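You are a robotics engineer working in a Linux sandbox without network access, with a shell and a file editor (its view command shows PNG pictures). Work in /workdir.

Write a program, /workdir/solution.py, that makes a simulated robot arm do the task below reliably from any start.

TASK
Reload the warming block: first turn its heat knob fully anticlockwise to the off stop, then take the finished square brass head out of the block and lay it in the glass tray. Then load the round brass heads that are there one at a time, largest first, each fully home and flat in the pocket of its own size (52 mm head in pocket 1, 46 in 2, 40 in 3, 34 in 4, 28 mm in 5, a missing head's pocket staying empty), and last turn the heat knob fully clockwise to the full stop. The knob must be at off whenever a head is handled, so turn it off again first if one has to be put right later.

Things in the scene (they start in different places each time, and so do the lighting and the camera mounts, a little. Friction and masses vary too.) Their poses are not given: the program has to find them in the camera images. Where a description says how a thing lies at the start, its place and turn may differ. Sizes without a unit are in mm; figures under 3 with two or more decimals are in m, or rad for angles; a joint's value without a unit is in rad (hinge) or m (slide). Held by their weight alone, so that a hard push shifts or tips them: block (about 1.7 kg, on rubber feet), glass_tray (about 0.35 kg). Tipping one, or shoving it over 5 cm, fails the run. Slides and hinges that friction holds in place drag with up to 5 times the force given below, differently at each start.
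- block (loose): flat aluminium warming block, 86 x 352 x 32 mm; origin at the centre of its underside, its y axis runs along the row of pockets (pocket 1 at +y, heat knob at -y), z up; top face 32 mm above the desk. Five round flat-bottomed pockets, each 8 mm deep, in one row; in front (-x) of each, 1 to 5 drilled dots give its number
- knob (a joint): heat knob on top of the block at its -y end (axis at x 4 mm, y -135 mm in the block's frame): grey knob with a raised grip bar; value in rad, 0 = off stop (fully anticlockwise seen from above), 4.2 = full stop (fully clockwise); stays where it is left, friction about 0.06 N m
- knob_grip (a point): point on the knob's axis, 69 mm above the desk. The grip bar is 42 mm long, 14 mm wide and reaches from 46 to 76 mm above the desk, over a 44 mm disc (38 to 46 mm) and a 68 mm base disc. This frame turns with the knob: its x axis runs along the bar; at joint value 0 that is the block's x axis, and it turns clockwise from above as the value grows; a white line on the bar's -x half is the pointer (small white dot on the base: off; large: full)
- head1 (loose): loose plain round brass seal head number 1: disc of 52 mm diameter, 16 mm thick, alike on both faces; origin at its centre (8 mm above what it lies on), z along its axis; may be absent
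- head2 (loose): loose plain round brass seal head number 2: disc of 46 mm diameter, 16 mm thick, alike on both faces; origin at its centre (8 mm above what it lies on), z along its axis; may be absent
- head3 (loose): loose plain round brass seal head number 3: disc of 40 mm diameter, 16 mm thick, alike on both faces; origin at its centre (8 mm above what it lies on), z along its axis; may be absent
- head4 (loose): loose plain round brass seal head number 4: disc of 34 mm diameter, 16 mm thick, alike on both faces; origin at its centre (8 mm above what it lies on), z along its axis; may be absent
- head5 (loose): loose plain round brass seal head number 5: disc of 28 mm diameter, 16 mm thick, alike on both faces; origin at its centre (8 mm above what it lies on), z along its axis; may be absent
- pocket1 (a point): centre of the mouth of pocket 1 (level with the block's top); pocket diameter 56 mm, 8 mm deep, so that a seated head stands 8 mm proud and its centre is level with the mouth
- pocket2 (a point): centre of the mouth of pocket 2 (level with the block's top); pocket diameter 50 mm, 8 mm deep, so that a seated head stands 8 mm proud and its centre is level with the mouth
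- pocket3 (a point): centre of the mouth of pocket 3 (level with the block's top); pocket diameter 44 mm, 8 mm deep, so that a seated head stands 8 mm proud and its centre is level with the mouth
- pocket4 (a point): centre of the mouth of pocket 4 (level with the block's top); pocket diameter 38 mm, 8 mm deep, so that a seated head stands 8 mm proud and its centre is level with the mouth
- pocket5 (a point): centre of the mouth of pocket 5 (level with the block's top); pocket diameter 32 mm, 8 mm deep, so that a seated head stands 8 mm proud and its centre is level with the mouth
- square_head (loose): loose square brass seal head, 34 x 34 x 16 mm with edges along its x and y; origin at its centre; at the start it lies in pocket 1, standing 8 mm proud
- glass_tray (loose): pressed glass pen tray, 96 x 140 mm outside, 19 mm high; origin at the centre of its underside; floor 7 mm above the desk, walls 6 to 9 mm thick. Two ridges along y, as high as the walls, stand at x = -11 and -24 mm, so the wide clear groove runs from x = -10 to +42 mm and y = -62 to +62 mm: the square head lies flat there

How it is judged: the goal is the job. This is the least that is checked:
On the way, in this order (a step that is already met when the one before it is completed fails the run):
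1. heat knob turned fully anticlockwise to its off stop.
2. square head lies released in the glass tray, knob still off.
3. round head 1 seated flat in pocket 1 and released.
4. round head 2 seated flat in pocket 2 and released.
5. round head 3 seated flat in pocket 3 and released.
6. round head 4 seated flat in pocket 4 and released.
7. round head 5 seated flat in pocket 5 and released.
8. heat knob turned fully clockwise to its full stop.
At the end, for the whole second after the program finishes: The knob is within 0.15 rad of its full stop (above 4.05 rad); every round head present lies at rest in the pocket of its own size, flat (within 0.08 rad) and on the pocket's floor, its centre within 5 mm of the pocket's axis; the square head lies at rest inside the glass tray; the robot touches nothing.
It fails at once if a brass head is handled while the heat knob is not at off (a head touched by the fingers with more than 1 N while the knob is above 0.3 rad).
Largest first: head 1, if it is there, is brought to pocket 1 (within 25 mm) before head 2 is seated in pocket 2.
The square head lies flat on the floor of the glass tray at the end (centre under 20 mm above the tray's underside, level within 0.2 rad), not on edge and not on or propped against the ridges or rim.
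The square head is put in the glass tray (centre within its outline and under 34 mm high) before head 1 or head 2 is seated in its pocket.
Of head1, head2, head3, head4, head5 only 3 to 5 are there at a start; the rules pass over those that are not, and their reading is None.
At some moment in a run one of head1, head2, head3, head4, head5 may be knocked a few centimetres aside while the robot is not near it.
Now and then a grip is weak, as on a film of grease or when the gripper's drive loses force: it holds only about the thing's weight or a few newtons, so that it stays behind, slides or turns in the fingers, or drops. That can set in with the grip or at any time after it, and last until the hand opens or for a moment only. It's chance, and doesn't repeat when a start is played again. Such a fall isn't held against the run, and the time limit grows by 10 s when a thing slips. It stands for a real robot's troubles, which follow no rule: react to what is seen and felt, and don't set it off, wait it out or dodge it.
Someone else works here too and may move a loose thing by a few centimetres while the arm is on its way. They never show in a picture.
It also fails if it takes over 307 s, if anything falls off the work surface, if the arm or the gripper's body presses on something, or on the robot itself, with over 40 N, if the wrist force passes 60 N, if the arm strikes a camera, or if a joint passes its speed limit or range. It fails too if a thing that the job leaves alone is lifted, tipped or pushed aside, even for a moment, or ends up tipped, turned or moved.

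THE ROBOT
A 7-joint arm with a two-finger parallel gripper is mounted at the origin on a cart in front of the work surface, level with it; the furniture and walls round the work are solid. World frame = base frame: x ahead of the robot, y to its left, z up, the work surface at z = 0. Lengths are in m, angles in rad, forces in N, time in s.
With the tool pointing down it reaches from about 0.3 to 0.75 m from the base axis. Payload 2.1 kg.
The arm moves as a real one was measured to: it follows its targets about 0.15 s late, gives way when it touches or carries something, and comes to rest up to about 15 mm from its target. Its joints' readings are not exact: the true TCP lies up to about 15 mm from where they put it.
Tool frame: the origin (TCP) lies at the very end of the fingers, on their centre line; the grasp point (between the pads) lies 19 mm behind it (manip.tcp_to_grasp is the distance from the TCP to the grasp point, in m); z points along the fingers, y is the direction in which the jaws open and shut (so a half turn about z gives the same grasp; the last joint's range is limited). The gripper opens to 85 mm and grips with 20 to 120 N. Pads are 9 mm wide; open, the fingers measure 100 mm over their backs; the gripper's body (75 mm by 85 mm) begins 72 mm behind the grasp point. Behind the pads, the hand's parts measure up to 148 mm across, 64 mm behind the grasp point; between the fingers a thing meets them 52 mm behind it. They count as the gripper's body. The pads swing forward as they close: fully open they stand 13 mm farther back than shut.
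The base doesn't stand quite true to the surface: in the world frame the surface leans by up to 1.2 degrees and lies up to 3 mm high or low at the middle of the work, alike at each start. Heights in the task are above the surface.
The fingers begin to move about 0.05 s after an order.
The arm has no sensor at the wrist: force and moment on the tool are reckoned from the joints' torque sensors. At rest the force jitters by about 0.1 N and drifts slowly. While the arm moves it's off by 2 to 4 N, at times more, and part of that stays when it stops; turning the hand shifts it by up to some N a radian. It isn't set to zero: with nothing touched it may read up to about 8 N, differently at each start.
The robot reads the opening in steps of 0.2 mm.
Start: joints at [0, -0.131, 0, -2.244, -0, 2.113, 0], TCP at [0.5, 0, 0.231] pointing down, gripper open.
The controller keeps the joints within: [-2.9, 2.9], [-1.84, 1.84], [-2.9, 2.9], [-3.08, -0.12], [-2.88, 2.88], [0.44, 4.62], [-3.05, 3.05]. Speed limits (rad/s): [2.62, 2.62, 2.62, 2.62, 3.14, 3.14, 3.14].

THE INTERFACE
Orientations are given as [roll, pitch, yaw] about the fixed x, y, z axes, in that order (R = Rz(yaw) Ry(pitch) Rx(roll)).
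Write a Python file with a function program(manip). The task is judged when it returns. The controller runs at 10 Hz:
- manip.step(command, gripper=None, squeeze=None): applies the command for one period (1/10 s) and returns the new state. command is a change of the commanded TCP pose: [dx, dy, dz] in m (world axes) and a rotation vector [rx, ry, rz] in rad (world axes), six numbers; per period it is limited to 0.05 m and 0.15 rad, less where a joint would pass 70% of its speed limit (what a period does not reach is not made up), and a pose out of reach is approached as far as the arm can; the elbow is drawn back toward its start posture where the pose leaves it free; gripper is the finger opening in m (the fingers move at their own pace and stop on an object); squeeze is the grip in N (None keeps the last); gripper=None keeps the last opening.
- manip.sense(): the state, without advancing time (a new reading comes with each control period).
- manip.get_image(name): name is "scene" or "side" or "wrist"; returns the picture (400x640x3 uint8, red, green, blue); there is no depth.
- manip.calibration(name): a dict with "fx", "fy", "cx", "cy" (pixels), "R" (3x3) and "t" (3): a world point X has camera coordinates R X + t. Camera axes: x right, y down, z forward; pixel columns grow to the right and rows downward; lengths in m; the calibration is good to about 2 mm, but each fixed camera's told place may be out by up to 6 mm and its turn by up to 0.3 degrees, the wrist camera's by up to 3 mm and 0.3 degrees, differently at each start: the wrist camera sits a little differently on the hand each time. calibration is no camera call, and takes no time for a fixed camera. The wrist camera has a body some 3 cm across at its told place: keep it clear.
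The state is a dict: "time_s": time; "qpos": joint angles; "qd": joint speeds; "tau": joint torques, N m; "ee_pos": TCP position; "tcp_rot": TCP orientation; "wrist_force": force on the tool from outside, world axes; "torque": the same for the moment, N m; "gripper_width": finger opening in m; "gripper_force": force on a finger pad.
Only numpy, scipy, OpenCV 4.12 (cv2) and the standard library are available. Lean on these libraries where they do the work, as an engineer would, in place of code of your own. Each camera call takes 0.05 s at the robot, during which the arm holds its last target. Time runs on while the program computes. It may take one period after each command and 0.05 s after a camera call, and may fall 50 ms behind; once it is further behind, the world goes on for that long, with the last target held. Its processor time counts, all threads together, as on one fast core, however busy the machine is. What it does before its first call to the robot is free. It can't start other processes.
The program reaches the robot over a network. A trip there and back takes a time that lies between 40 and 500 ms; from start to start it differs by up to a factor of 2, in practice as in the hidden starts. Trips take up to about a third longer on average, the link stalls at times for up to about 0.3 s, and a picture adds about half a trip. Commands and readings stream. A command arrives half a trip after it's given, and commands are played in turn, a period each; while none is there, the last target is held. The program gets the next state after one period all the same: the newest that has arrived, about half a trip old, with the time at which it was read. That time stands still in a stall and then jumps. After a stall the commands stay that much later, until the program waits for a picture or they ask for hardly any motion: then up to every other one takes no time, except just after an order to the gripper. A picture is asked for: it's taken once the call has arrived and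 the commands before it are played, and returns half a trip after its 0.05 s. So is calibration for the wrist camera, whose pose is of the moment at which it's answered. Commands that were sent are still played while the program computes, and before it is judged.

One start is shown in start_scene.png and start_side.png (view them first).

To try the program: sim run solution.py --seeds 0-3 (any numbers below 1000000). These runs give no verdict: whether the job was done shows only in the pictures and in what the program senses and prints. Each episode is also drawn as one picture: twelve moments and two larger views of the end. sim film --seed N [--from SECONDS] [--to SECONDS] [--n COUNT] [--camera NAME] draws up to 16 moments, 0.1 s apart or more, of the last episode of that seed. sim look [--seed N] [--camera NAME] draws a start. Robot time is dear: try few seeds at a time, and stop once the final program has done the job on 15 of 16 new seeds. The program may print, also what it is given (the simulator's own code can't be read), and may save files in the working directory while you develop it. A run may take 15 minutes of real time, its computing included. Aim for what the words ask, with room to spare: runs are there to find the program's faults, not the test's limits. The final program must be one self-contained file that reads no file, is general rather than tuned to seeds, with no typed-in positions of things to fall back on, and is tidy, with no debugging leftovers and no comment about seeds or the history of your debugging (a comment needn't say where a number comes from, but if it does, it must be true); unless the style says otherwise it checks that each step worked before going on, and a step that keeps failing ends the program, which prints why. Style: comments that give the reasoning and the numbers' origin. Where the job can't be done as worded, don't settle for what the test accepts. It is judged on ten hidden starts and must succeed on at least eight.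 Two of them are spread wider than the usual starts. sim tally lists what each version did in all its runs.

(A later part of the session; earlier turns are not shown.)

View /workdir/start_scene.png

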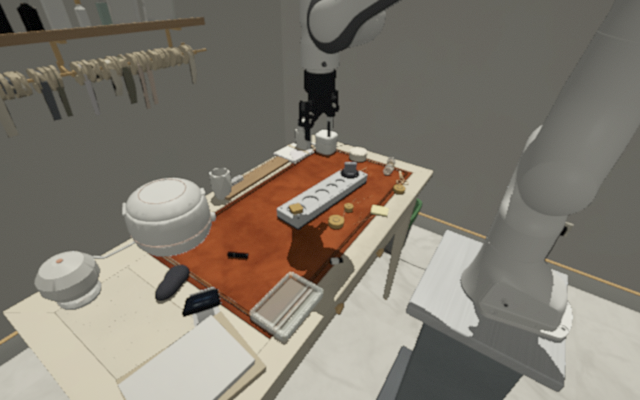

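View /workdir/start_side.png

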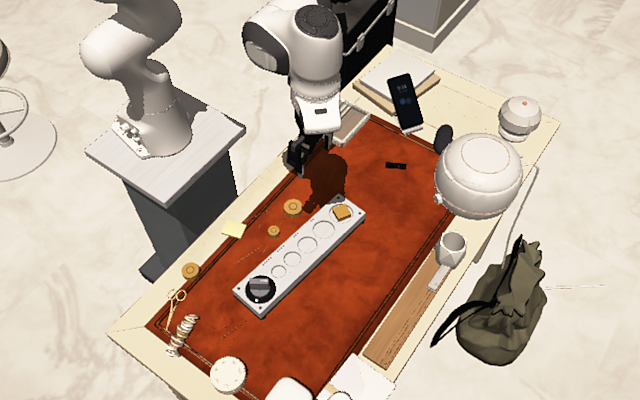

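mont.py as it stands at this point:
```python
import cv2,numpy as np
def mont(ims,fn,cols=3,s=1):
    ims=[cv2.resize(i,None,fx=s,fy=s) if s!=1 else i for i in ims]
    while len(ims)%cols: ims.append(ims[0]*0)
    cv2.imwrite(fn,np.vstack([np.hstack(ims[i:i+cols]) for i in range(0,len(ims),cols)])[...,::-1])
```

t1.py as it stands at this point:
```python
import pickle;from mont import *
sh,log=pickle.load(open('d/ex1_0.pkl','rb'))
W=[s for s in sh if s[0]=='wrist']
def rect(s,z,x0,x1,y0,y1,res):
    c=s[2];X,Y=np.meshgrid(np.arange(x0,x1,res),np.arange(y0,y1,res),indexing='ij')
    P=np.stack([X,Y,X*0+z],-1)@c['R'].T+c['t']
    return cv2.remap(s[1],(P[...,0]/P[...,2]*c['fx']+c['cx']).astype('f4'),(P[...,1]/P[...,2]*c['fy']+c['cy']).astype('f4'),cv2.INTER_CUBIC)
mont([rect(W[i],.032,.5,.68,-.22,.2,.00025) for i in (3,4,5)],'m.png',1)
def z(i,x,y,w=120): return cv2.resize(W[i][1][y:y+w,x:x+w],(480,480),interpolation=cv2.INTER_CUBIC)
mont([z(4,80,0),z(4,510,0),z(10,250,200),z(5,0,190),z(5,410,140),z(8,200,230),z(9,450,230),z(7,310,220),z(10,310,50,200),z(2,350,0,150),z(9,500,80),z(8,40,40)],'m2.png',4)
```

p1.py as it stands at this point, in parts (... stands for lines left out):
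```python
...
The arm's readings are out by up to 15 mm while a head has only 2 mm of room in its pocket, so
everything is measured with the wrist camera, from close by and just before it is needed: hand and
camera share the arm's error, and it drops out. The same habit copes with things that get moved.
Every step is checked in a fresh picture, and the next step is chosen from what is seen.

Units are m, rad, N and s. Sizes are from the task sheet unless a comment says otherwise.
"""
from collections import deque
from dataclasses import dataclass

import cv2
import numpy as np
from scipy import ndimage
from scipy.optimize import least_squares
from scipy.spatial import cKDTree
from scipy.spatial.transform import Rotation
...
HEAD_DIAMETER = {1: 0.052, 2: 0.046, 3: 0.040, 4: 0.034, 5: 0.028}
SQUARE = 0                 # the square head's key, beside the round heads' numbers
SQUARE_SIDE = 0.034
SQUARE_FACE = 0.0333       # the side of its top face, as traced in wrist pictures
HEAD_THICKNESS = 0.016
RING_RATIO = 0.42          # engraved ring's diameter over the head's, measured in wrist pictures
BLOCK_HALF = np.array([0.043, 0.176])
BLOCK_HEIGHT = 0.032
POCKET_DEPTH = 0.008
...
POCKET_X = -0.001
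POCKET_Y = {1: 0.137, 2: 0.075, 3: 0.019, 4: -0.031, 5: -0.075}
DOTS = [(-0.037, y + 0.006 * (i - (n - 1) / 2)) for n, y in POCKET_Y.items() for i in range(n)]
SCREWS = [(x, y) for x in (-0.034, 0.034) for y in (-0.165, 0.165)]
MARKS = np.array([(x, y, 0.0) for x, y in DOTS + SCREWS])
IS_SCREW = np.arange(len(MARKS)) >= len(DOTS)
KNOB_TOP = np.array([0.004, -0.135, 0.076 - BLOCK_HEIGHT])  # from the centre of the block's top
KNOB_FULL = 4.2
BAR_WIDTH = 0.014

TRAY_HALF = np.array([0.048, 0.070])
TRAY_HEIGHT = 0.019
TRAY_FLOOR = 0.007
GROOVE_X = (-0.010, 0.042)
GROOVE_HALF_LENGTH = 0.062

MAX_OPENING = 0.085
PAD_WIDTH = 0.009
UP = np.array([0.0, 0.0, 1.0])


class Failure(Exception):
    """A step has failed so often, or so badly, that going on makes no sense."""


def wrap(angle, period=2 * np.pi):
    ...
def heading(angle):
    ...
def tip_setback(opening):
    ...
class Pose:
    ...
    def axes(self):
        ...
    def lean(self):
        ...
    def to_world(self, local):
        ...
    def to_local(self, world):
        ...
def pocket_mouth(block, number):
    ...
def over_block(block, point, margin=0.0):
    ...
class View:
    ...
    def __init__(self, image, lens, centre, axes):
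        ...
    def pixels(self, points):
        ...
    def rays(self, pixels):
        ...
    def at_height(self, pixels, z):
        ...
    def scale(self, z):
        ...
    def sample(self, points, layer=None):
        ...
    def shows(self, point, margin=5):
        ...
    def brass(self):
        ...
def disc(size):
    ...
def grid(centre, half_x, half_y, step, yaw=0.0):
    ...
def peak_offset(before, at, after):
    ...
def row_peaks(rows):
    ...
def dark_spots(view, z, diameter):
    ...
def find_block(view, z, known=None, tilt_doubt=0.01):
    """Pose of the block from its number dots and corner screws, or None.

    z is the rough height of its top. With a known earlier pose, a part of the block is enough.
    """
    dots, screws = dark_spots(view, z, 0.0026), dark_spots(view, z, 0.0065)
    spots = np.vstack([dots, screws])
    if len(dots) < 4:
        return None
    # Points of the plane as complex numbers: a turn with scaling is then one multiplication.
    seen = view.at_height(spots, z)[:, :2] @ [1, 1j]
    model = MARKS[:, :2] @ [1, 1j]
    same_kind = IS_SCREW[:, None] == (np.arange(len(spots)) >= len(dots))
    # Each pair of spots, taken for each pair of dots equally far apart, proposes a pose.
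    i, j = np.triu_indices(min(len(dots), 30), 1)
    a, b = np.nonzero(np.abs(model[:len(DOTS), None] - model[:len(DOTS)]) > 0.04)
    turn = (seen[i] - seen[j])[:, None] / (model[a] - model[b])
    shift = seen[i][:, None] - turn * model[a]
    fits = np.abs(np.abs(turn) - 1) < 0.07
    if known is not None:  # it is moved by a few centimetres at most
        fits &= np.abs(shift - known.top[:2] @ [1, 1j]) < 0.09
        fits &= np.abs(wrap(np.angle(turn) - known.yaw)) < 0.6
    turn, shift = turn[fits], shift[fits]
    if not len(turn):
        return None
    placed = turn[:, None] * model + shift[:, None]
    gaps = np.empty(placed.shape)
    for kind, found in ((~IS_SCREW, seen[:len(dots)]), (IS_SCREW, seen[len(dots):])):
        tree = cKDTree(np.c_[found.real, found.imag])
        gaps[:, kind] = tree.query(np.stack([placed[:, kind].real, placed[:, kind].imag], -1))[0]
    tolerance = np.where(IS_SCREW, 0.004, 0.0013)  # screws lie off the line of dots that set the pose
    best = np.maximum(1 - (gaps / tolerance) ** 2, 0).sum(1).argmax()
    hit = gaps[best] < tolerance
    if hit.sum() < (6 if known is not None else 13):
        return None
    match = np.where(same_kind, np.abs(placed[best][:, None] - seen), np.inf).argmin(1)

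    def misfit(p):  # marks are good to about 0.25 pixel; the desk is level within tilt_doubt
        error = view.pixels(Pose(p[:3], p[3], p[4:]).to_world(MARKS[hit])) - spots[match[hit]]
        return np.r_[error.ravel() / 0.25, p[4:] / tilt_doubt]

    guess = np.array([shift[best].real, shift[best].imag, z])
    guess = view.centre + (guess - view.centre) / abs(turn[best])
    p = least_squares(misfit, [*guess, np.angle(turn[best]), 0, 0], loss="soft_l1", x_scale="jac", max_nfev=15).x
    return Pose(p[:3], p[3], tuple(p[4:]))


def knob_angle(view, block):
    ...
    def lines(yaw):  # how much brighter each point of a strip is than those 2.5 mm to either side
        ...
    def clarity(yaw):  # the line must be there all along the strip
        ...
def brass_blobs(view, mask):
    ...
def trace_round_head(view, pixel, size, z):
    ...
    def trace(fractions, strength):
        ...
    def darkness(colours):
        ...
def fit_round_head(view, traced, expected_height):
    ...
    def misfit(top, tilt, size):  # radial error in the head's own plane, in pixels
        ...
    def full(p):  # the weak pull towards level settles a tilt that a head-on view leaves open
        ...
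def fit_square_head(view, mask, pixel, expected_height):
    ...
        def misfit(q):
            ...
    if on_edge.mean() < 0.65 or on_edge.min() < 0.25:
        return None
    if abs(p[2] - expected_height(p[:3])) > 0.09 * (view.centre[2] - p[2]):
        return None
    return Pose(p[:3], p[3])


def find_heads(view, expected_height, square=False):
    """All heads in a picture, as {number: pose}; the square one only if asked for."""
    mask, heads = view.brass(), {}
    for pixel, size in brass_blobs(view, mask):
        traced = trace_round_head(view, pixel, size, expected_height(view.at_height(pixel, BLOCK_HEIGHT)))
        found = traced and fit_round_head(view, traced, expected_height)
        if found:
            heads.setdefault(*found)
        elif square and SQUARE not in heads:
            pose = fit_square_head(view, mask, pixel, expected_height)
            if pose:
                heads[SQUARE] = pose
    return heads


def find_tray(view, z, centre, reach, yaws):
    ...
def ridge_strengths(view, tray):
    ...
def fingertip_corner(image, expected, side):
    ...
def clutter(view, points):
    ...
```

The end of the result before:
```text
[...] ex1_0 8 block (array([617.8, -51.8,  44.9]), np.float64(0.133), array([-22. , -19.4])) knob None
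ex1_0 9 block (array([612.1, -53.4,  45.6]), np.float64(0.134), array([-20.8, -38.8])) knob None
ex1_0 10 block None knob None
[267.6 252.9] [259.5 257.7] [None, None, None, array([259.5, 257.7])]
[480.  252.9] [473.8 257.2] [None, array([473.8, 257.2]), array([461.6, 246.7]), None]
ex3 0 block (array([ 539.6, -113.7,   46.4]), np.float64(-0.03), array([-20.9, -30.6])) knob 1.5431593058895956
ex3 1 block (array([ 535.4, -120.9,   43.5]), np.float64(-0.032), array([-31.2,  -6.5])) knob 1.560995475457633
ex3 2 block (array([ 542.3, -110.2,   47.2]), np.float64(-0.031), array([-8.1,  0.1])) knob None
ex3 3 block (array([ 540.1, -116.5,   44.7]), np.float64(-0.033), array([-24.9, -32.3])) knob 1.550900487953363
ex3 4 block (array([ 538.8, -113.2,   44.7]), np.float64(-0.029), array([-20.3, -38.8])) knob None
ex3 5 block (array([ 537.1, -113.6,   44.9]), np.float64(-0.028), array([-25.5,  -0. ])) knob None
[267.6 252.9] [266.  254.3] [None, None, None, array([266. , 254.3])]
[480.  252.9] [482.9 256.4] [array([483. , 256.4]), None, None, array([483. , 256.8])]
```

```bash
cd /workdir; for s in $(seq 16 45); do sim look --seed $s --camera wrist; done >/dev/null; cat > t11.py <<'E'
from p1 import *
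import pickle
from mont import mont
np.set_printoptions(precision=1,suppress=True,linewidth=170)
s=[s for s in pickle.load(open(f'd/ex1_0.pkl','rb'))[0] if s[0]=='wrist'][0];c=s[2]
L=[];R=[];o=[];B=None
for i in range(17,59):
    im=cv2.imread(f'pics/look_{i}.png')[...,::-1].copy();g=im[...,0]*1.-im[...,1]
    v=View(im,c,-c['R'].T@c['t'],c['R'].T)
    l,r=fingertip_corner(g,[267.6,252.9],-1),fingertip_corner(g,[480,252.9],1)
    H=find_heads(v,lambda p:.02)
    for n,h in H.items(): cv2.putText(im,f'{n}:{h.top[2]*1e3:.0f}',tuple(v.pixels(h.top).astype(int)+[-15,30]),0,.7,(0,255,255),2)
    b=find_block(v,.045,None,.05)
    if b: cv2.putText(im,f'B {knob_angle(v,b) or -1:.2f}',tuple(v.pixels(b.top).astype(int)),0,.7,(0,0,255),2)
    o.append(im)
    print(i,l,r)
    if l is not None:L.append(l)
    if r is not None:R.append(r)
print(np.median(L,0),np.median(R,0),np.mean(R,0),np.std(R,0))
mont(o,'m.png',6,.52)
E
python3 t11.py
```

View /workdir/m.png

```text
17 [258.1 239.1] None
18 None [480.3 248.5]
19 None [483.  256.4]
20 [262.3 255.5] [477.8 255.1]
21 None [477.  257.4]
22 None [482.8 255. ]
23 [260.2 256.9] [472.5 256.3]
24 [267.6 258.7] [480. 259.]
25 [263.1 254.1] [480.1 254.1]
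26 [268.  255.3] [484.2 255.7]
27 None [480.6 257.6]
28 [257.  255.4] [473.8 255.5]
29 None None
30 [262.8 251.8] [480.2 252.7]
31 [265.3 259.9] [481.7 260.8]
32 [261.  255.3] [474.9 256.2]
33 [264.7 255.1] [480.6 254.4]
34 [264.6 252.8] [480.6 252.8]
35 None None
36 None [481.9 258.8]
37 None [472.9 247.7]
38 None [473.9 256.9]
39 [263.  260.2] [477.5 261. ]
40 [269.6 252.8] [482.9 252.8]
41 [261.7 249.7] [475.3 250. ]
42 None None
43 None [477.3 256.4]
44 None None
45 [262.8 254.9] [479.  255.6]
46 None [479.5 248. ]
47 [261.8 258.8] [476.2 259. ]
48 None [477.9 256.1]
49 None None
50 [263.5 254. ] [475.6 254.2]
51 [266.  258.5] [480.8 259.1]
52 [267.5 252.1] [482.4 251.4]
53 None [471.8 253. ]
54 None None
55 None None
56 [283.2 232.9] [480.  250.1]
57 None [475.9 257.1]
58 None None
[263.1 255.1] [479.5 255.6] [478.5 255. ] [3.3 3.4]
```

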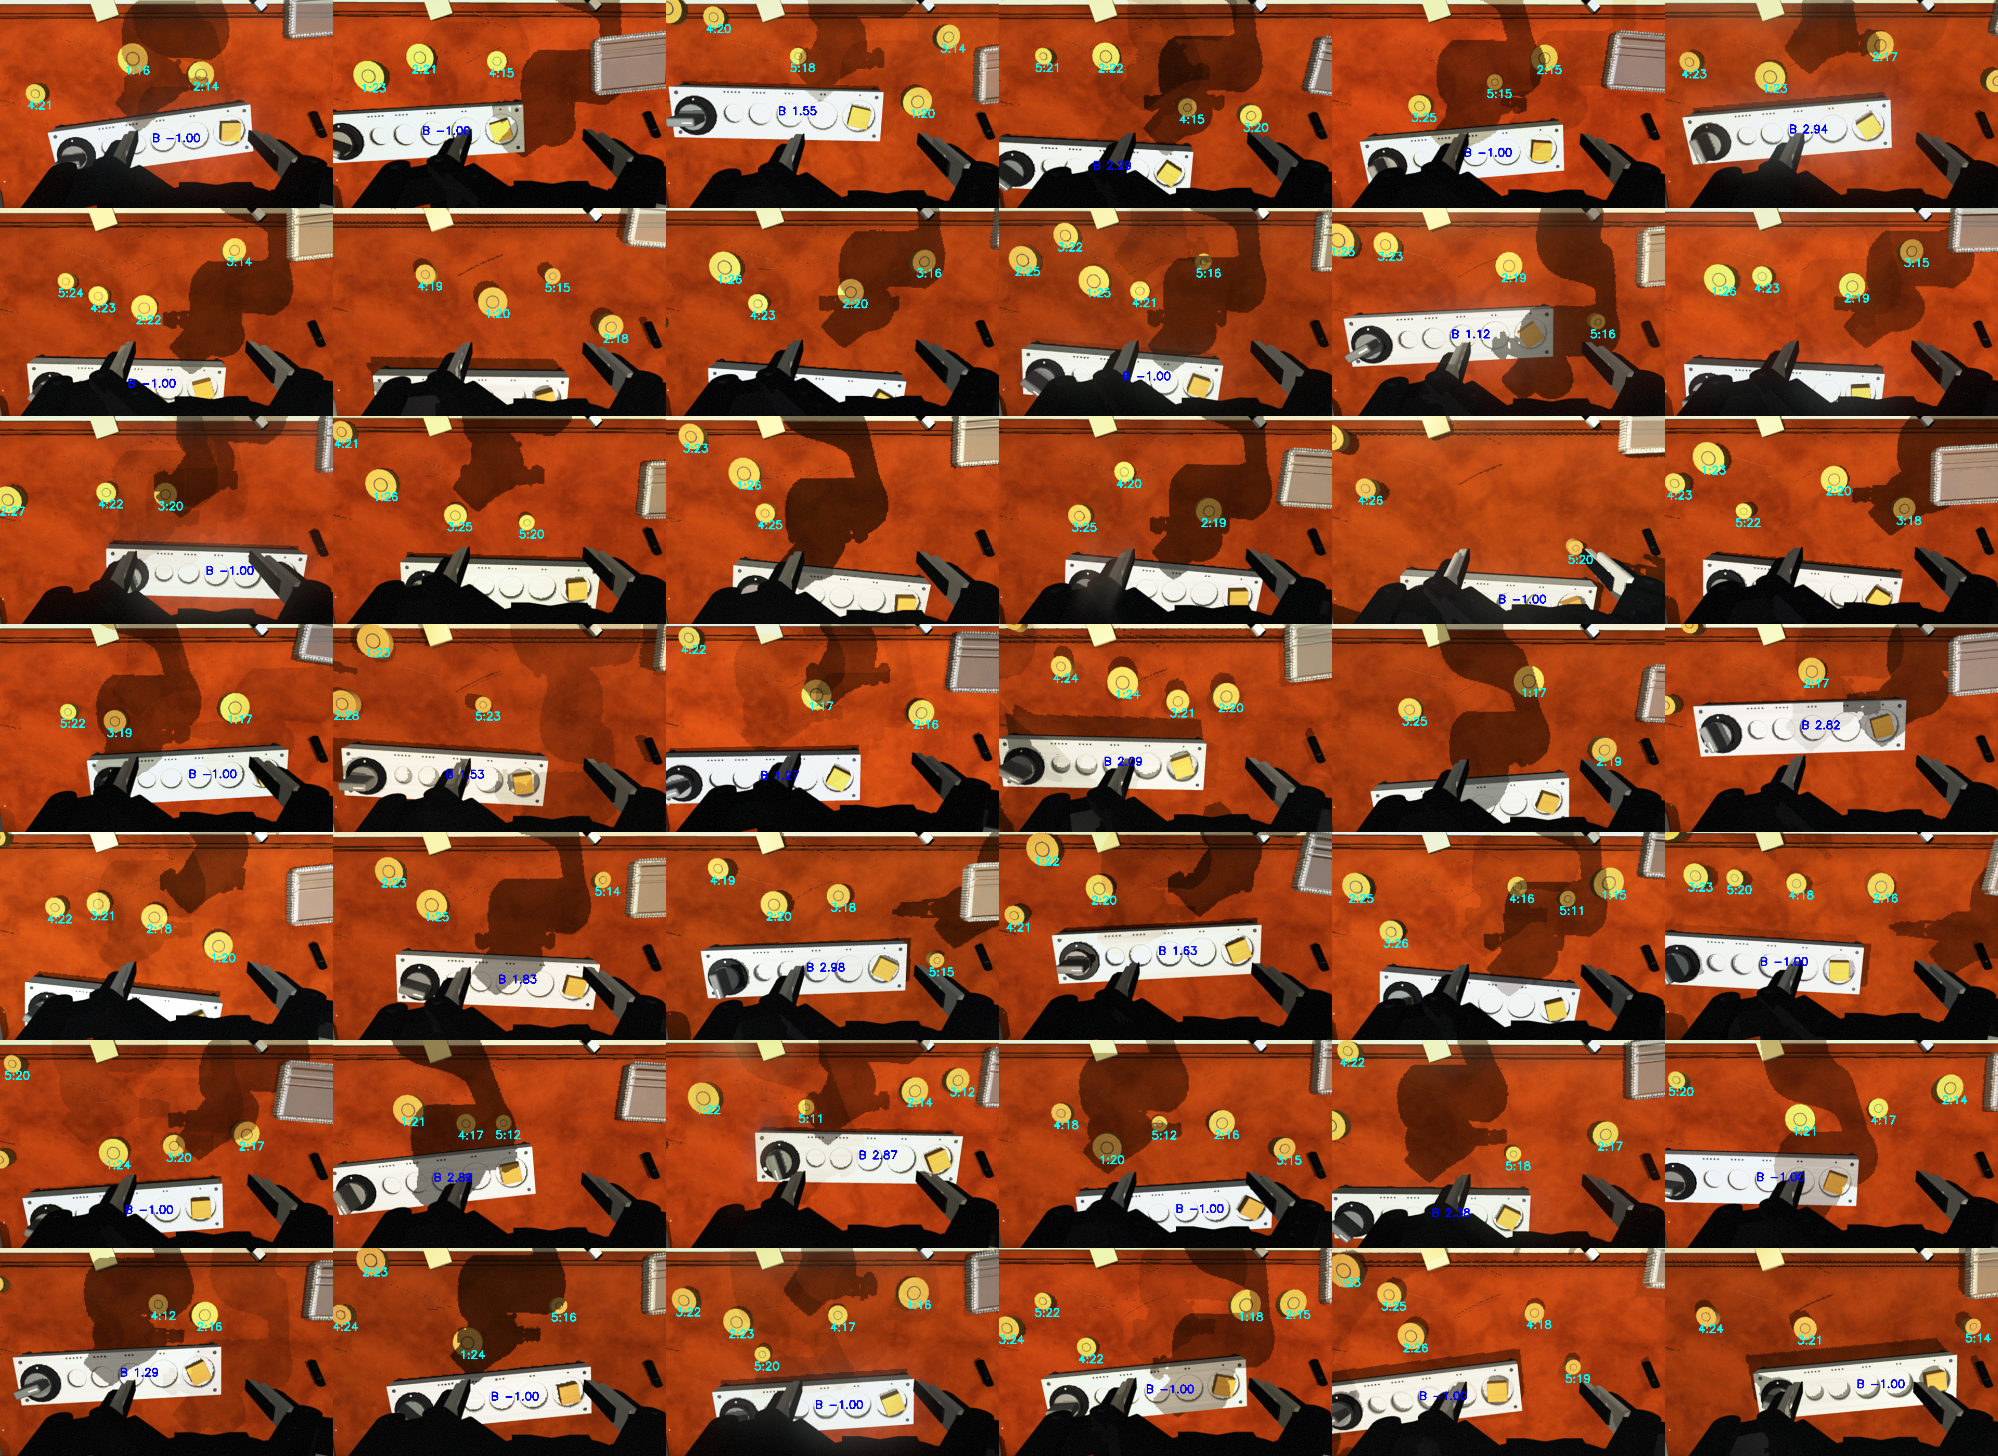

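```bash
cd /workdir; cat > ed3.py <<'E'
s=open('p1.py').read()
old=s[s.index("    best = np.maximum(1 - (gaps"):s.index("    hit = gaps[best]")]
s=s.replace(old,'''    # Two neighbouring groups of dots also fit one pocket further on, but that would put dots
    # where the picture is bright, so those count against a pose.
    bright = view.sample(np.stack([placed.real, placed.imag, np.full(placed.shape, z)], -1)).max(-1) > 100
    score = np.where(gaps < tolerance, 1 - 0.5 * (gaps / tolerance) ** 2, -0.5 * bright).sum(1)
    best = score.argmax()
''')
s=s.replace("    turn, shift = turn[fits], shift[fits]\n","    turn, shift = turn[fits][:5000], shift[fits][:5000]\n")
open('p1.py','w').write(s.rstrip()+'\n\n\n')
E
python3 ed3.py; cat > p2.py <<'E'
def clearest_yaw(view, head, size, yaws, wanted):
    """Of these hand yaws, the one that keeps the fingers best clear of the head's neighbours."""
    points = grid(head.top - UP * HEAD_THICKNESS / 2, 0.08, 0.08, 0.002)
    things = clutter(view, points)
    things[np.linalg.norm((points - head.top)[..., :2], axis=-1) < size / 2 + 0.004] = 0

    def cost(yaw):
        x, y, _ = np.abs(np.moveaxis(Pose(head.top, yaw).to_local(points), -1, 0))
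        tips = (x < 0.009) & (y > size / 2) & (y < size / 2 + 0.02)  # where the fingertips come down
        margin = (x < 0.018) & (y > size / 2) & (y < size / 2 + 0.045)  # the links above are wider
        return things[tips].mean() + 0.5 * things[margin].mean() + 0.02 * abs(yaw - wanted)

    return min(yaws, key=cost)


# -------------------------------------------------------------------------------------- motion

class Dropped(Exception):
    """The fingers have closed on nothing, or lost what they held."""


class Arm:
    """Moves the hand, always pointing at the desk, and takes its pictures.

    Joint friction stops the arm several millimetres short of its target, so a PI loop on the
    reported pose trims the target while the hand moves slowly or stands.
    """
    DOWN = Rotation.from_euler("x", np.pi)
    LAG = 4                                    # periods from a command to its reading, from ramp tests
    GAIN_I = np.repeat([0.25, 0.15], 3)        # low enough to be stable with that lag
    GAIN_P = np.repeat([0.3, 0.0], 3)
    ERROR_LIMIT = np.repeat([0.004, 0.02], 3)
    TRIM_LIMIT = np.repeat([0.018, 0.06], 3)   # the arm rests up to 15 mm from its target
    FREE, LEVEL_ONLY, NONE = np.ones(6), np.array([1, 1, 0, 1, 1, 1]), np.zeros(6)  # axes to trim
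    YAW_RANGE = 2.7                            # about the arm's plane; the last joint has 3.05

    def __init__(self, manip):
        self.manip = manip
        self.lens = manip.calibration("wrist")
        self.state = manip.sense()
        self.level = Rotation.identity()       # takes reported hand turns to turns over the desk
        self.goal, self.yaw = self.position, 0.0
        self.sent = (self.position, self.rotation)
        self.recent = deque([self.sent] * (self.LAG + 1), maxlen=self.LAG + 1)
        self.forces = deque([self.state["wrist_force"][2]] * 3, maxlen=3)
        self.trim = np.zeros(6)
        self.fresh = True
        self.order = {}
        self.holding = None                    # width of what should be in the fingers
        # The camera is fixed to the hand, so one calibration call serves for the whole run.
        axes = np.array(self.lens["R"]).T
        self.camera_axes = self.rotation.inv().as_matrix() @ axes
        self.camera_place = self.rotation.inv().apply(-axes @ self.lens["t"] - self.position)

    @property
    def position(self):
        return np.array(self.state["ee_pos"])

    @property
    def rotation(self):
        return Rotation.from_euler("xyz", self.state["tcp_rot"])

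    @property
    def width(self):
        return self.state["gripper_width"]

    def tick(self, goal, yaw, trimmed=FREE):
        """One control period towards a pose."""
        self.goal, self.yaw = np.array(goal), yaw
        turn = self.level.inv() * Rotation.from_euler("z", yaw) * self.DOWN
        self.recent.append((self.goal, turn))
        due_place, due_turn = self.recent[0]
        error = np.r_[due_place - self.position, (due_turn * self.rotation.inv()).as_rotvec()]
        error = np.clip(error, -self.ERROR_LIMIT, self.ERROR_LIMIT) * trimmed
        if np.linalg.norm(self.goal - due_place) > 0.025 or (turn * due_turn.inv()).magnitude() > 0.15:
            error[:] = 0  # at speed the error is mostly lag
        if self.fresh:    # a stalled link repeats its reading
            self.trim = np.clip(self.trim + self.GAIN_I * error, -self.TRIM_LIMIT, self.TRIM_LIMIT)
        offset = self.trim + self.GAIN_P * error
        place, turn = self.goal + offset[:3], Rotation.from_rotvec(offset[3:]) * turn
        before = self.state["time_s"]
        command = np.r_[place - self.sent[0], (turn * self.sent[1].inv()).as_rotvec()]
        self.state = self.manip.step(command, **self.order)
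        self.sent, self.order = (place, turn), {}
        self.fresh = self.state["time_s"] > before + 0.04
        self.forces.append(self.state["wrist_force"][2])
        if self.holding and self.width < self.holding - 0.005:
            self.holding = None
            raise Dropped

    def path(self, goal, yaw, speed):
        """Poses of a smooth straight move, one a period; the peak speed is 1.5 times the mean."""
        start, start_yaw = self.goal, self.yaw
        distance, angle = np.linalg.norm(goal - start), abs(yaw - start_yaw)
        # 1.3 rad/s of turn is under half the last joint's limit; 0.7 m/s2 keeps overshoot small.
        seconds = max(1.5 * distance / speed, 1.5 * angle / 1.3, np.sqrt(6 * distance / 0.7), np.sqrt(6 * angle / 4), 0.1)
        for u in np.linspace(0, 1, int(np.ceil(seconds * 10)) + 1)[1:]:
            u = u * u * (3 - 2 * u)
            yield start + (goal - start) * u, start_yaw + (yaw - start_yaw) * u

    def move(self, goal, yaw=None, speed=0.3):
        for pose in self.path(np.asarray(goal), self.yaw if yaw is None else yaw, speed):
            self.tick(*pose)

    def rise_to(self, z):
        if z > self.goal[2] + 0.001:
            self.move(np.r_[self.goal[:2], z])

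    def travel(self, goal, yaw, clear):
        """Go up to at least the height `clear`, across, and down to the goal."""
        self.rise_to(clear)
        self.move(np.r_[goal[:2], max(goal[2], clear)], yaw)
        if goal[2] < clear:
            self.move(goal)

    def settle(self, tolerance=0.01, periods=20):
        """Wait until the hand is nearly still, within the tolerance of its goal."""
        for count in range(periods):
            self.tick(self.goal, self.yaw)
            still = np.abs(self.state["qd"]).max() < 0.03
            if count >= 2 and self.fresh and still and np.linalg.norm(self.goal - self.position) < tolerance:
                return

    def lower(self, goal):
        """Go down to a goal and stand there; False if the fingers land on something first."""
        unloaded = np.mean(self.forces)
        poses = list(self.path(np.asarray(goal), self.yaw, 0.06))
        for count, pose in enumerate(poses + poses[-1:] * 15):
            self.tick(*pose)
            if min(self.forces[-1], self.forces[-2]) > unloaded + 6:  # moving, it errs by up to 4 N
                self.relax()
                return False
            if count >= len(poses) + 2 and np.linalg.norm(goal - self.position) < 0.001:
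                break
        return True

    def set_down(self, xy, lowest, step=0.0016):
        """Creep down until what is held meets something, or the TCP is at `lowest`."""
        unloaded = np.mean(self.forces)
        heights = deque(maxlen=3)
        z = self.goal[2]
        while self.position[2] > lowest and z > lowest - 0.02:
            z -= step
            self.tick(np.r_[xy, z], self.yaw, self.LEVEL_ONLY)
            if self.fresh:
                heights.append(self.position[2])
            push = min(self.forces[-1], self.forces[-2]) - unloaded
            # Touching shows at once as about 7 N, the joints' friction, and the hand stops.
            if push > 10 or (push > 3.5 and len(heights) == 3 and heights[0] - heights[-1] < step):
                break
        self.relax()

    def relax(self):
        """Take the present height as the goal, so that the hand stops pressing."""
        self.tick(np.r_[self.goal[:2], self.position[2]], self.yaw, self.NONE)

    def open(self, opening):
        """Order the fingers to an opening; they move while the arm does."""
        self.holding = None
        self.order = {"gripper": min(opening, MAX_OPENING)}

    def wait_for_fingers(self):
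        widths = deque(maxlen=3)
        for count in range(25):
            self.tick(self.goal, self.yaw, self.NONE)
            if self.fresh:
                widths.append(self.width)
            if count >= 4 and len(widths) == 3 and np.ptp(widths) < 0.0005:
                return

    def release(self, opening):
        self.open(opening)
        self.wait_for_fingers()

    def grip(self, size, squeeze):
        """Close the fingers; True if they stop on something of this size."""
        self.order = {"gripper": 0.0, "squeeze": squeeze}
        self.wait_for_fingers()
        return abs(self.width - size) < 0.003  # half the step between the heads' sizes

    def snap(self):
        """A picture and the reported pose at which it was taken."""
        image = self.manip.get_image("wrist")
        self.state = self.manip.sense()
        return image, self.position, self.rotation

    def view(self, image, position, rotation):
        hand = (self.level * rotation).as_matrix()
        return View(image, self.lens, position + hand @ self.camera_place, hand @ self.camera_axes)

    def calibrate_camera(self, images):
        """Correct the camera's told place from where it sees the open fingertips."""
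        # Red minus green, at its largest over the pictures, is high wherever leather ever showed.
        behind = np.max([image[..., 0].astype(np.float32) - image[..., 1] for image in images], axis=0)
        sides = (-1, 1)
        tips = np.array([FINGERTIP * [1, -side, 1] for side in sides])

        def predicted(place):
            return View(behind, self.lens, place, self.camera_axes).pixels(tips)

        seen = [fingertip_corner(behind, pixel, side) for pixel, side in zip(predicted(self.camera_place), sides)]
        if all(corner is not None for corner in seen):
            place = least_squares(lambda p: (predicted(p) - seen).ravel(), self.camera_place, x_scale="jac").x
            if np.linalg.norm(place - self.camera_place) < 0.008:  # told: 3 mm, 0.3 degrees, and 2 mm
                self.camera_place = place
                return True
        return False


# ------------------------------------------------------------------------------------- the job

# Hand places from which the wrist camera covers the part of the desk that the arm can reach.
SURVEY = np.array([(0.42, -0.2, 0.33), (0.42, 0.2, 0.33), (0.62, 0.0, 0.33)])
# Hand yaw over each pocket, from the block's. A slant puts the fingers beside the neighbouring
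# heads (at pocket 5, the knob) and not between them, and the camera over the longer row of dots.
PLACING_YAW = {1: 0.7, 2: 0.7, 3: 0.7, 4: -0.7, 5: -1.1}
GRIP_DEPTH = 0.008   # fingertips below a head's top: they reach the block only once it is home
HEAD_SQUEEZE = 60    # the heaviest head weighs under 3 N; the rest keeps it from turning
KNOB_SQUEEZE = 80    # across 9 mm pads that gives 0.7 N m, against at most 0.3 N m of drag
TRIES = 6            # for each head


def name(number):
    return "the square head" if number == SQUARE else f"head {number}"


def size_of(number):
    return SQUARE_SIDE if number == SQUARE else HEAD_DIAMETER[number]


class Job:
    """What is known about the scene, and the steps of the task."""

    def __init__(self, manip):
        self.arm = Arm(manip)
        self.block = self.tray = None
        self.heads = {}      # number: pose at which it was last seen
        self.done = set()    # heads last seen in their proper places
        self.tries = Counter()

    def say(self, text):
        print(f"{self.arm.state['time_s']:5.1f} s  {text}")

    @property
    def desk(self):
        """Height of the desk as the arm reports it; it varies by some millimetres with place."""
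        return self.block.top[2] - BLOCK_HEIGHT

    def top_height(self, point):
        """Where the top of a head lying at this place is to be expected."""
        if over_block(self.block, point):  # 8 mm proud in a pocket, 16 mm beside one
            return self.block.top[2] + 0.012
        if self.tray and np.all(np.abs(self.tray.to_local(point)[:2]) < TRAY_HALF):
            return self.desk + TRAY_FLOOR + HEAD_THICKNESS
        return self.desk + HEAD_THICKNESS

    def reachable_yaws(self, point, yaws):
        return [yaw for yaw in yaws if abs(yaw - np.arctan2(point[1], point[0])) <= Arm.YAW_RANGE]

    # ---- looking

    def look(self, tolerance=0.01):
        """Stand still, take a picture, and update the block's pose; (view, block seen in it)."""
        self.arm.settle(tolerance)
        view = self.arm.view(*self.arm.snap())
        block = find_block(view, self.block.top[2], self.block)
        if block:
            self.block = block
            for number in self.done - {SQUARE}:  # seated heads go where the block goes
                self.heads[number] = Pose(pocket_mouth(block, number) + UP * POCKET_DEPTH)
        return view, block

    def go_above(self, point, height, yaw):
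        """Take the empty hand to a height above the desk, passing 25 mm clear of the knob."""
        self.arm.travel(np.r_[point[:2], self.desk + height], yaw, self.desk + 0.10)

    def note_heads(self, view, square=False):
        """Find the heads in a view and remember their places; a seated one may have left its own."""
        seen = find_heads(view, self.top_height, square)
        for number, pose in seen.items():
            if number in self.done and number != SQUARE:
                if np.linalg.norm((pose.top - pocket_mouth(self.block, number))[:2]) < 0.012:
                    continue
                self.done.discard(number)
            self.heads[number] = pose
        return seen

    def survey(self):
        """Find everything, and calibrate the camera and the hand's lean on the way."""
        arm = self.arm
        shots = [arm.snap()]
        for place in SURVEY:
            arm.move(place, 0.0)
            arm.settle()
            shots.append(arm.snap())
        blocks = (find_block(arm.view(*shot), BLOCK_HEIGHT + 0.005, tilt_doubt=0.05) for shot in shots[::-1])
        self.block = next(filter(None, blocks), None)
        if not self.block:
            raise Failure("the block is nowhere to be seen")
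        arm.move(*self.overview_pose())
        arm.settle()
        shots.append(arm.snap())
        if not arm.calibrate_camera([shot[0] for shot in shots]):
            self.say("fingertips not made out: using the camera's told place")
        # The joints' errors and the base's lean add up to a few degrees; the block shows how much.
        block = find_block(arm.view(*shots[-1]), self.block.top[2], self.block, tilt_doubt=0.05) or self.block
        arm.level = Rotation.from_rotvec([*block.tilt, 0.0]).inv()
        views = [arm.view(*shot) for shot in shots]
        self.block = find_block(views[-1], block.top[2], block) or block
        self.find_tray_among(views[1:-1])
        for view in views:
            self.note_heads(view)
        self.heads[SQUARE] = Pose(pocket_mouth(self.block, 1) + UP * POCKET_DEPTH)
        self.examine_stray_brass(views)
        numbers = sorted(set(self.heads) - {SQUARE})
        if len(numbers) < 3:
            raise Failure(f"there should be at least three round heads, but I see only {numbers}")
        self.say(f"found the block, the tray and heads {numbers}")

    def overview_pose(self):
        """From here the block fills the picture's width, above the fingers."""
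        return self.block.to_world([0.02, 0.01, 0.19]), self.block.yaw

    def find_tray_among(self, views):
        yaws = np.arange(-np.pi / 2, np.pi / 2, 0.1)
        found = [(*find_tray(view, self.desk + TRAY_HEIGHT, view.centre + [0.05, 0, 0], 0.3, yaws), view) for view in views]
        score, tray, _ = max(found, key=lambda result: result[0])
        if score < TRAY_SCORE:
            raise Failure("the glass tray is nowhere to be seen")
        self.tray = tray

    def examine_stray_brass(self, views):
        """Take a closer look at any head-sized brass in reach that isn't a known head.

        A head that was overlooked could not be loaded later without breaking the order.
        """
        examined = []
        for view in views:
            for pixel, size in brass_blobs(view, view.brass()):
                point = view.at_height(pixel, self.desk + HEAD_THICKNESS)
                explained = examined + [head.top for head in self.heads.values()]
                if (len(examined) < 3 and size > 0.011 * view.scale(point[2])
                        and 0.28 < np.linalg.norm(point[:2]) < 0.7 and not over_block(self.block, point, 0.02)
                        and all(np.linalg.norm((point - other)[:2]) > 0.035 for other in explained)):
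                    examined.append(point)
                    self.go_above(point, 0.2, 0.0)
                    self.note_heads(self.look()[0])

    def locate(self, number, yaw):
        """Look at a head from 0.1 m above the desk, searching wider if it has gone; (view, pose)."""
        for _ in range(2):
            self.go_above(self.heads[number].top, 0.10, yaw)
            view, _ = self.look()
            pose = self.note_heads(view, number == SQUARE).get(number)
            if pose:
                return view, pose
            self.say(f"{name(number)} is not where it was: searching")
            for place in [np.r_[self.heads[number].top[:2] + [0.02, 0], 0.26], *SURVEY]:
                self.arm.travel(place, 0.0, 0.2)
                if number in self.note_heads(self.look()[0], number == SQUARE):
                    break
        raise Failure(f"{name(number)} cannot be found lying flat")

    def look_at_block(self, local, height):
        """Look at the block from above a point of it; go back for an overview if it has moved."""
        for _ in range(3):
            aim = self.block.to_world(local)
            self.go_above(aim, height, self.block.yaw)
            view, block = self.look()
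            if block and np.linalg.norm((block.to_world(local) - aim)[:2]) < 0.025:
                return view
            if not block:
                self.arm.travel(*self.overview_pose(), self.desk + 0.10)
                self.look()
        raise Failure("the block cannot be made out")

    def look_at_tray(self):
        """Measure the tray from above its far rim, where nothing in the fingers hides it."""
        for height in (0.10, 0.10, 0.2):
            yaw = wrap(self.tray.yaw, np.pi)
            aim = self.tray.top + 0.055 * heading(yaw)
            self.go_above(aim, height, yaw)
            view, _ = self.look()
            z = self.desk + TRAY_HEIGHT
            score, tray = find_tray(view, z, self.tray.top, 0.11, yaw + np.arange(-0.6, 0.61, 0.1))
            if score < TRAY_SCORE:
                continue
            _, tray = find_tray(view, z, tray.top, 0.01, tray.yaw + np.arange(-0.08, 0.081, 0.02))
            proper, mirrored = ridge_strengths(view, tray)
            if mirrored > 1.5 * proper:  # it lies the other way round
                tray.yaw += np.pi
            moved = np.linalg.norm((tray.top - self.tray.top)[:2])
            self.tray = tray
            if moved < 0.025:
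                return view
        raise Failure("the glass tray cannot be made out")

    # ---- judging

    def is_seated(self, number, pose):
        """From a close view. A head caught on the rim leans by 0.15 rad or more and is 4 mm high."""
        x, y, z = self.block.to_local(pose.top) - [POCKET_X, POCKET_Y[number], POCKET_DEPTH]
        return np.hypot(x, y) < 0.0035 and z < 0.003 and pose.lean < 0.11

    def is_in_groove(self, pose):
        """Whether the square head is wholly between ridge and rim, give or take 2 mm of error."""
        x, y, _ = self.tray.to_local(pose.top)
        turn = pose.yaw - self.tray.yaw
        half = SQUARE_SIDE / 2 * (abs(np.cos(turn)) + abs(np.sin(turn))) - 0.002
        return GROOVE_X[0] + half < x < GROOVE_X[1] - half and abs(y) < GROOVE_HALF_LENGTH - half

    def check_square(self):
        pose = self.note_heads(self.look_at_tray(), square=True).get(SQUARE)
        self.mark(SQUARE, pose is not None and self.is_in_groove(pose))

    def check_pockets(self):
        """One look at the whole block: a head that was seated may have been knocked out since."""
        seen = find_heads(self.look_at_block([0.02, 0.01, 0.0], 0.2), self.top_height)
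        for number in self.done - {SQUARE}:
            pose = seen.get(number)
            # From this far only a gross error shows; a head in doubt gets a close look later.
            offset = pose and pose.top - pocket_mouth(self.block, number) - UP * POCKET_DEPTH
            if pose is None or np.hypot(*offset[:2]) > 0.004 or pose.lean > 0.15:
                self.done.discard(number)
                self.heads[number] = pose or self.heads[number]
                self.confirm_seated(number)

    def confirm_seated(self, number):
        _, pose = self.locate(number, self.block.yaw)
        self.mark(number, self.is_seated(number, pose))

    def mark(self, number, in_place):
        if in_place:
            self.done.add(number)
        else:
            self.done.discard(number)
        self.say(f"{name(number)} is {'in' if in_place else 'not in'} its place")

    # ---- the knob

    def set_knob(self, target):
        """Turn the knob against one of its stops, and see by the pointer that it is there."""
        for turns in range(5):
            angle = knob_angle(self.look_at_block(KNOB_TOP + [0.01, 0.02, 0], 0.115), self.block)
            if angle is None:
                angle = knob_angle(self.look_at_block(KNOB_TOP + [0.04, 0.0, 0], 0.15), self.block)
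            if angle is None:
                continue
            self.say(f"the knob is at {angle:.2f} rad")
            if abs(angle - target) < 0.06:  # readings of the pointer scatter by about 0.02 rad
                return
            if turns < 4:
                self.turn_knob(angle, target)
        raise Failure(f"the knob cannot be brought to {target} rad")

    def turn_knob(self, angle, target):
        """Grip the bar and turn it to the stop, in two strokes if the wrist hasn't the range."""
        arm = self.arm
        axis = self.block.to_world(KNOB_TOP)
        grip = axis - UP * 0.021   # fingertips 9 mm above the disc under the bar
        opening = 0.066            # 11 mm clear of the bar's corners: the hand can spin round it
        arm.open(opening)
        first = True
        while True:
            to_go = angle - target  # for the hand: the knob's value grows clockwise
            beyond = np.sign(to_go) * 0.15
            starts = self.reachable_yaws(axis, self.block.yaw - angle + np.pi * np.arange(-2, 4))
            for stroke in (to_go, to_go / 2):
                usable = [yaw for yaw in starts if self.reachable_yaws(axis, [yaw + stroke + beyond])]
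                if usable:
                    break
            start = min(usable or starts, key=lambda yaw: abs(yaw - arm.yaw))
            if first:
                arm.move(axis + UP * 0.012, start)
                arm.settle(0.002)
                landed = arm.lower(grip)
            else:
                arm.move(grip, start)
                arm.settle(0.0015)
            gripped = landed and arm.grip(BAR_WIDTH, KNOB_SQUEEZE)
            turned = gripped and self.twist(start + stroke, to_stop=stroke == to_go)
            arm.release(opening)
            if stroke == to_go or not turned:
                break
            angle, first = angle - stroke, False
        arm.open(MAX_OPENING)

    def twist(self, yaw, to_stop):
        """Turn the gripped knob; False if it jams or forces the fingers open on the way.

        The trim stays off so that the arm yields to the knob's axis and doesn't shift the block.
        """
        arm = self.arm
        sense = np.sign(yaw - arm.yaw)

        def resistance():
            return -sense * arm.state["torque"][2]

        free = resistance()
        for pose in arm.path(arm.goal, yaw - sense * 0.08 * to_stop, 0.3):
            arm.tick(*pose, Arm.NONE)
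            if resistance() > free + 1.2 or arm.width > BAR_WIDTH + 0.008:
                return False
        for _ in range(2):
            arm.tick(arm.goal, arm.yaw, Arm.NONE)
        if to_stop:  # creep on until the stop pushes back; spinning the block would take about 2 N m
            while sense * (arm.yaw - yaw) < 0.15 and resistance() < free + 0.7:
                arm.tick(arm.goal, arm.yaw + sense * 0.015, Arm.NONE)
        return True

    # ---- the heads

    def pick(self, number):
        """Take a head by its upper half. False if that failed or turned out to be needless."""
        arm, size = self.arm, size_of(number)
        wanted = wrap(self.tray.yaw, np.pi) if number == SQUARE else self.block.yaw + PLACING_YAW[number]
        arm.open(MAX_OPENING)
        view, head = self.locate(number, self.block.yaw if number == SQUARE else wanted)
        if number != SQUARE and self.is_seated(number, head):
            self.mark(number, True)
            return False
        if number == SQUARE:
            yaws = wanted + wrap(head.yaw - wanted + np.array([0, np.pi / 2]), np.pi)
        else:
            yaws = wanted + np.linspace(-np.pi / 2, np.pi / 2, 25)
        yaw = clearest_yaw(view, head, size, self.reachable_yaws(head.top, yaws), wanted)
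        opening = size + 0.014  # 7 mm a side: room for error, yet narrow beside neighbours
        arm.open(opening)
        # A last look from just above: the head may have been moved, and errors shrink with distance.
        arm.move(np.r_[head.top[:2], arm.goal[2] - 0.02], yaw)
        arm.move(head.top + UP * (0.014 - tip_setback(opening)))
        closer = self.note_heads(self.look(0.002)[0], number == SQUARE).get(number)
        if closer is None or np.linalg.norm((closer.top - head.top)[:2]) > 0.01:
            return False
        head = closer
        tips = head.top[2] - GRIP_DEPTH
        if over_block(self.block, head.top):
            tips = max(tips, self.block.top[2] + 0.0015)
        if number == SQUARE:
            yaw += wrap(head.yaw - yaw, np.pi / 2)
        if np.linalg.norm((head.top - arm.goal)[:2]) > 0.002 or abs(yaw - arm.yaw) > 0.02:
            arm.move(np.r_[head.top[:2], arm.goal[2]], yaw)
            arm.settle(0.0015)
        if not arm.lower(np.r_[head.top[:2], tips - tip_setback(size)]):
            if arm.position[2] + tip_setback(opening) > head.top[2] - 0.004:
                self.say(f"the fingers landed on something at {name(number)}")
                return False
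            arm.move(arm.goal + UP * (tip_setback(opening) - tip_setback(size) + 0.001))  # room to close
            arm.settle(0.001, 8)
        if not arm.grip(size, HEAD_SQUEEZE):
            self.say(f"the fingers closed to {arm.width * 1000:.0f} mm on {name(number)}")
            arm.release(opening)
            return False
        arm.holding = size
        return True

    def carry_height(self, goal):
        """Carry low, so that a head that slips doesn't fall far, unless the knob is in the way."""
        line = np.linspace(self.arm.goal, goal, 30) - self.block.to_world(KNOB_TOP)
        return self.desk + (0.10 if np.linalg.norm(line[:, :2], axis=1).min() < 0.095 else 0.068)

    def seat(self, number):
        """Put the held head into its pocket, steering by head and block in the same picture."""
        arm = self.arm
        origin = (arm.goal, arm.yaw)
        mouth = pocket_mouth(self.block, number)
        height = self.carry_height(mouth)
        arm.travel(np.r_[mouth[:2], height], self.block.yaw + PLACING_YAW[number], height)
        hover, misses = 0.005, 0
        for _ in range(9):
            view, block = self.look(0.0008 if arm.goal[2] < height - 0.005 else 0.003)
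            held = find_heads(view, lambda _: arm.position[2] + GRIP_DEPTH, only_near=arm.position).get(number)
            if held is None or held.lean > 0.25:
                self.say(f"{name(number)} has shifted in the fingers")
                break
            if block is None:  # too little of it in view: it must have been moved
                height += 0.04
                arm.rise_to(height)
                continue
            # Aim the part that will be level with the mouth when the head is half in.
            shift = pocket_mouth(block, number) - held.to_world([0, 0, -0.75 * HEAD_THICKNESS])
            gap = held.top[2] - HEAD_THICKNESS - pocket_mouth(block, number)[2]
            level_with_mouth = np.r_[(arm.position + shift)[:2], arm.position[2] - gap]
            clear = hover + held.lean * size_of(number) / 2
            if np.hypot(*shift[:2]) > 0.001 or gap > clear + 0.004:  # half the pocket's 2 mm of room
                if np.hypot(*shift[:2]) > 0.006:
                    arm.travel(np.r_[level_with_mouth[:2], height], block.yaw + PLACING_YAW[number], height)
                    arm.settle(0.003)
                arm.move(level_with_mouth + UP * clear, speed=0.1)
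                continue
            arm.set_down(level_with_mouth[:2], level_with_mouth[2] - POCKET_DEPTH - 0.002)
            if arm.position[2] < level_with_mouth[2] - 0.0035:
                arm.release(size_of(number) + 0.010)
                self.heads[number] = Pose(pocket_mouth(block, number) + UP * POCKET_DEPTH)
                arm.rise_to(self.desk + 0.10)
                arm.open(MAX_OPENING)
                view, _ = self.look()
                pose = self.note_heads(view).get(number)
                self.mark(number, pose is not None and self.is_seated(number, pose))
                return
            self.say(f"{name(number)} met the rim")
            arm.move(level_with_mouth + UP * (clear + 0.002))
        self.put_back(number, *origin)

    def put_back(self, number, place, yaw):
        """Lay the held head down where it came from, to take a fresh grip."""
        arm = self.arm
        arm.travel(place + UP * 0.025, yaw, self.carry_height(place))
        arm.settle(0.002)
        arm.set_down(place[:2], place[2] - 0.003)
        arm.release(size_of(number) + 0.014)

    def lay_in_tray(self):
        """Lay the held square head in the wide groove, the jaws along the groove."""
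        arm = self.arm
        self.look_at_tray()
        # 15 mm towards the end nearer the middle of the desk, away from what stands round its edge.
        spot = min((self.tray.to_world([np.mean(GROOVE_X), y, 0]) for y in (-0.015, 0.015)), key=lambda p: abs(p[1]))
        resting = self.desk + TRAY_FLOOR + HEAD_THICKNESS - GRIP_DEPTH
        arm.move(np.r_[spot[:2], resting + 0.045], wrap(self.tray.yaw, np.pi))
        arm.move(np.r_[spot[:2], resting + 0.022])
        arm.settle(0.0015)
        arm.set_down(spot[:2], resting - 0.015, step=0.002)
        arm.release(SQUARE_SIDE + 0.014)
        self.heads[SQUARE] = Pose(np.r_[spot[:2], resting + GRIP_DEPTH])
        self.check_square()

    def load(self):
        """Work off what is out of place: the square head first, then the largest round one."""
        while waiting := sorted(set(self.heads) - self.done):
            number = waiting[0]
            self.tries[number] += 1
            if self.tries[number] > TRIES:
                raise Failure(f"{name(number)} is still not in its place after {TRIES} tries")
            try:
                if self.pick(number):
                    self.lay_in_tray() if number == SQUARE else self.seat(number)
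            except Dropped:
                self.say(f"{name(number)} slipped out of the fingers")
                self.heads[number] = Pose(self.arm.position)
                self.arm.move(np.r_[self.arm.position[:2], max(self.arm.goal[2], self.desk + 0.10)])
            if self.done == set(self.heads):
                self.check_pockets()

    def run(self):
        self.survey()
        for _ in range(3):
            self.set_knob(0.0)
            self.load()
            self.set_knob(KNOB_FULL)
            self.check_square()
            self.check_pockets()
            if self.done == set(self.heads):
                self.say("finished")
                return
        raise Failure("the heads do not stay in their places")


def program(manip):
    job = Job(manip)
    try:
        job.run()
    except Failure as reason:
        job.say(f"stopped: {reason}")
E
python3 - <<'E'
s=open('/workdir/p1.py').read()
s=s.replace("from collections import deque","from collections import Counter, deque")
s=s.replace("PAD_WIDTH = 0.009\n","FINGERTIP = np.array([-0.0045, 0.0433, -0.0128])  # an open fingertip's inner corner, tool frame\n")
s=s.replace("GROOVE_HALF_LENGTH = 0.062\n","GROOVE_HALF_LENGTH = 0.062\nTRAY_SCORE = 3.2           # find_tray gave the tray over 4.5 in pictures, other things under 3\n")
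s=s.replace('''def find_heads(view, expected_height, square=False):''','''def find_heads(view, expected_height, square=False, only_near=None):''')
s=s.replace('''    for pixel, size in brass_blobs(view, mask):
''','''    for pixel, size in brass_blobs(view, mask):
        if only_near is not None and np.linalg.norm(pixel - view.pixels(only_near)) > size:
            continue
''')
open('/workdir/solution.py','w').write(s+open('/workdir/p2.py').read())
E
cat > devtail.py <<'E'


# ---- dev harness
import pickle as _pk, os as _os
np.set_printoptions(precision=1,suppress=True,linewidth=170)
_prog=program; _L={'views':[],'ticks':[],'said':[]}
_v=Arm.view
def _view(self,*a):
    v=_v(self,*a); _L['views'].append((self.state['time_s'],v.image,v.centre,v.axes,a[1],(self.level*a[2]).as_matrix(),self.width)); _L['lens']=self.lens; return v
Arm.view=_view
_t=Arm.tick
def _tick(self,*a):
    try: _t(self,*a)
    finally: _L['ticks'].append((self.goal,self.yaw,self.trim.copy(),self.state))
Arm.tick=_tick
_c=Arm.calibrate_camera
def _cal(self,im):
    p=self.camera_place;r=_c(self,im);print('cam',r,(self.camera_place-p)*1e3);_L['job'].a=1;return r
Arm.calibrate_camera=_cal
_s=Job.is_seated
def _seated(self,n,p):
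    d=self.block.to_local(p.top)-[POCKET_X,POCKET_Y[n],POCKET_DEPTH]
    if np.hypot(*d[:2])<.02: print('      seated?',n,d*1e3,np.array(p.tilt)*1e3)
    return _s(self,n,p)
Job.is_seated=_seated
_sd=Arm.set_down
def _setdown(self,xy,lowest,**k):
    z=self.position[2];_sd(self,xy,lowest,**k);print('      set_down t=%.1f from %.1f to %.1f above lowest'%(self.state['time_s'],(z-lowest)*1e3,(self.position[2]-lowest)*1e3),(self.position[:2]-xy)*1e3)
Arm.set_down=_setdown
_fh=find_heads
def find_heads(view,eh,square=False,only_near=None):
    r=_fh(view,eh,square,only_near)
    if only_near is not None:
        j=_L['job'];R=_L['views'][-1][5]
        for n,h in r.items(): print('      held t=%.1f'%j.arm.state['time_s'],n,(h.top-j.arm.position)@R*1e3,np.array(h.tilt)*1e3,'to pocket',(pocket_mouth(j.block,n)-h.top)*1e3)
    return r
_g=Job.is_in_groove
def _gr(self,p): print('      groove',self.tray.to_local(p.top)*1e3,round(wrap(p.yaw-self.tray.yaw,np.pi/2),2));return _g(self,p)
Job.is_in_groove=_gr
_i=Job.__init__
def _init(self,m): _i(self,m);_L['job']=self
Job.__init__=_init
def program(manip):
    try: _prog(manip)
    finally:
        j=_L.pop('job');print('level',j.arm.level.as_rotvec()*1e3)
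        fn='d/r%03d.pkl'%len([f for f in _os.listdir('d') if f[0]=='r'])+'.%d'%(_L['views'][0][1].sum()%1000);print(fn);_pk.dump(_L,open(fn,'wb'))
E
cat solution.py devtail.py > dev.py; time sim run dev.py --seeds 1
```

```text
seed 1: ran (77.8 s, 0.47 s of it while the program computed)
  peaks (forces smoothed over 0.04 s; joint_speed as a share of its limit): {'wrist_N': 7.91, 'joint_speed': 0.38}; upsets: ['head2 knocked at 47.0 s']
  printed:
    cam True [-2.1 -2.8 -0.4]
     18.4 s  found the block, the tray and heads [1, 2, 5]
     22.5 s  the knob is at 2.05 rad
     36.4 s  the knob is at 2.05 rad
     50.3 s  the knob is at 2.06 rad
     63.3 s  the knob is at 2.05 rad
     76.4 s  the knob is at 2.05 rad
     76.4 s  stopped: the knob cannot be brought to 0.0 rad
    level [22.3 38.8 -0. ]
    d/r000.pkl.709
seed 1 drawn, picture: /workdir/pics/film_4_1.png
1 run

real	1m6.003s
user	0m0.035s
sys	0m0.008s
```

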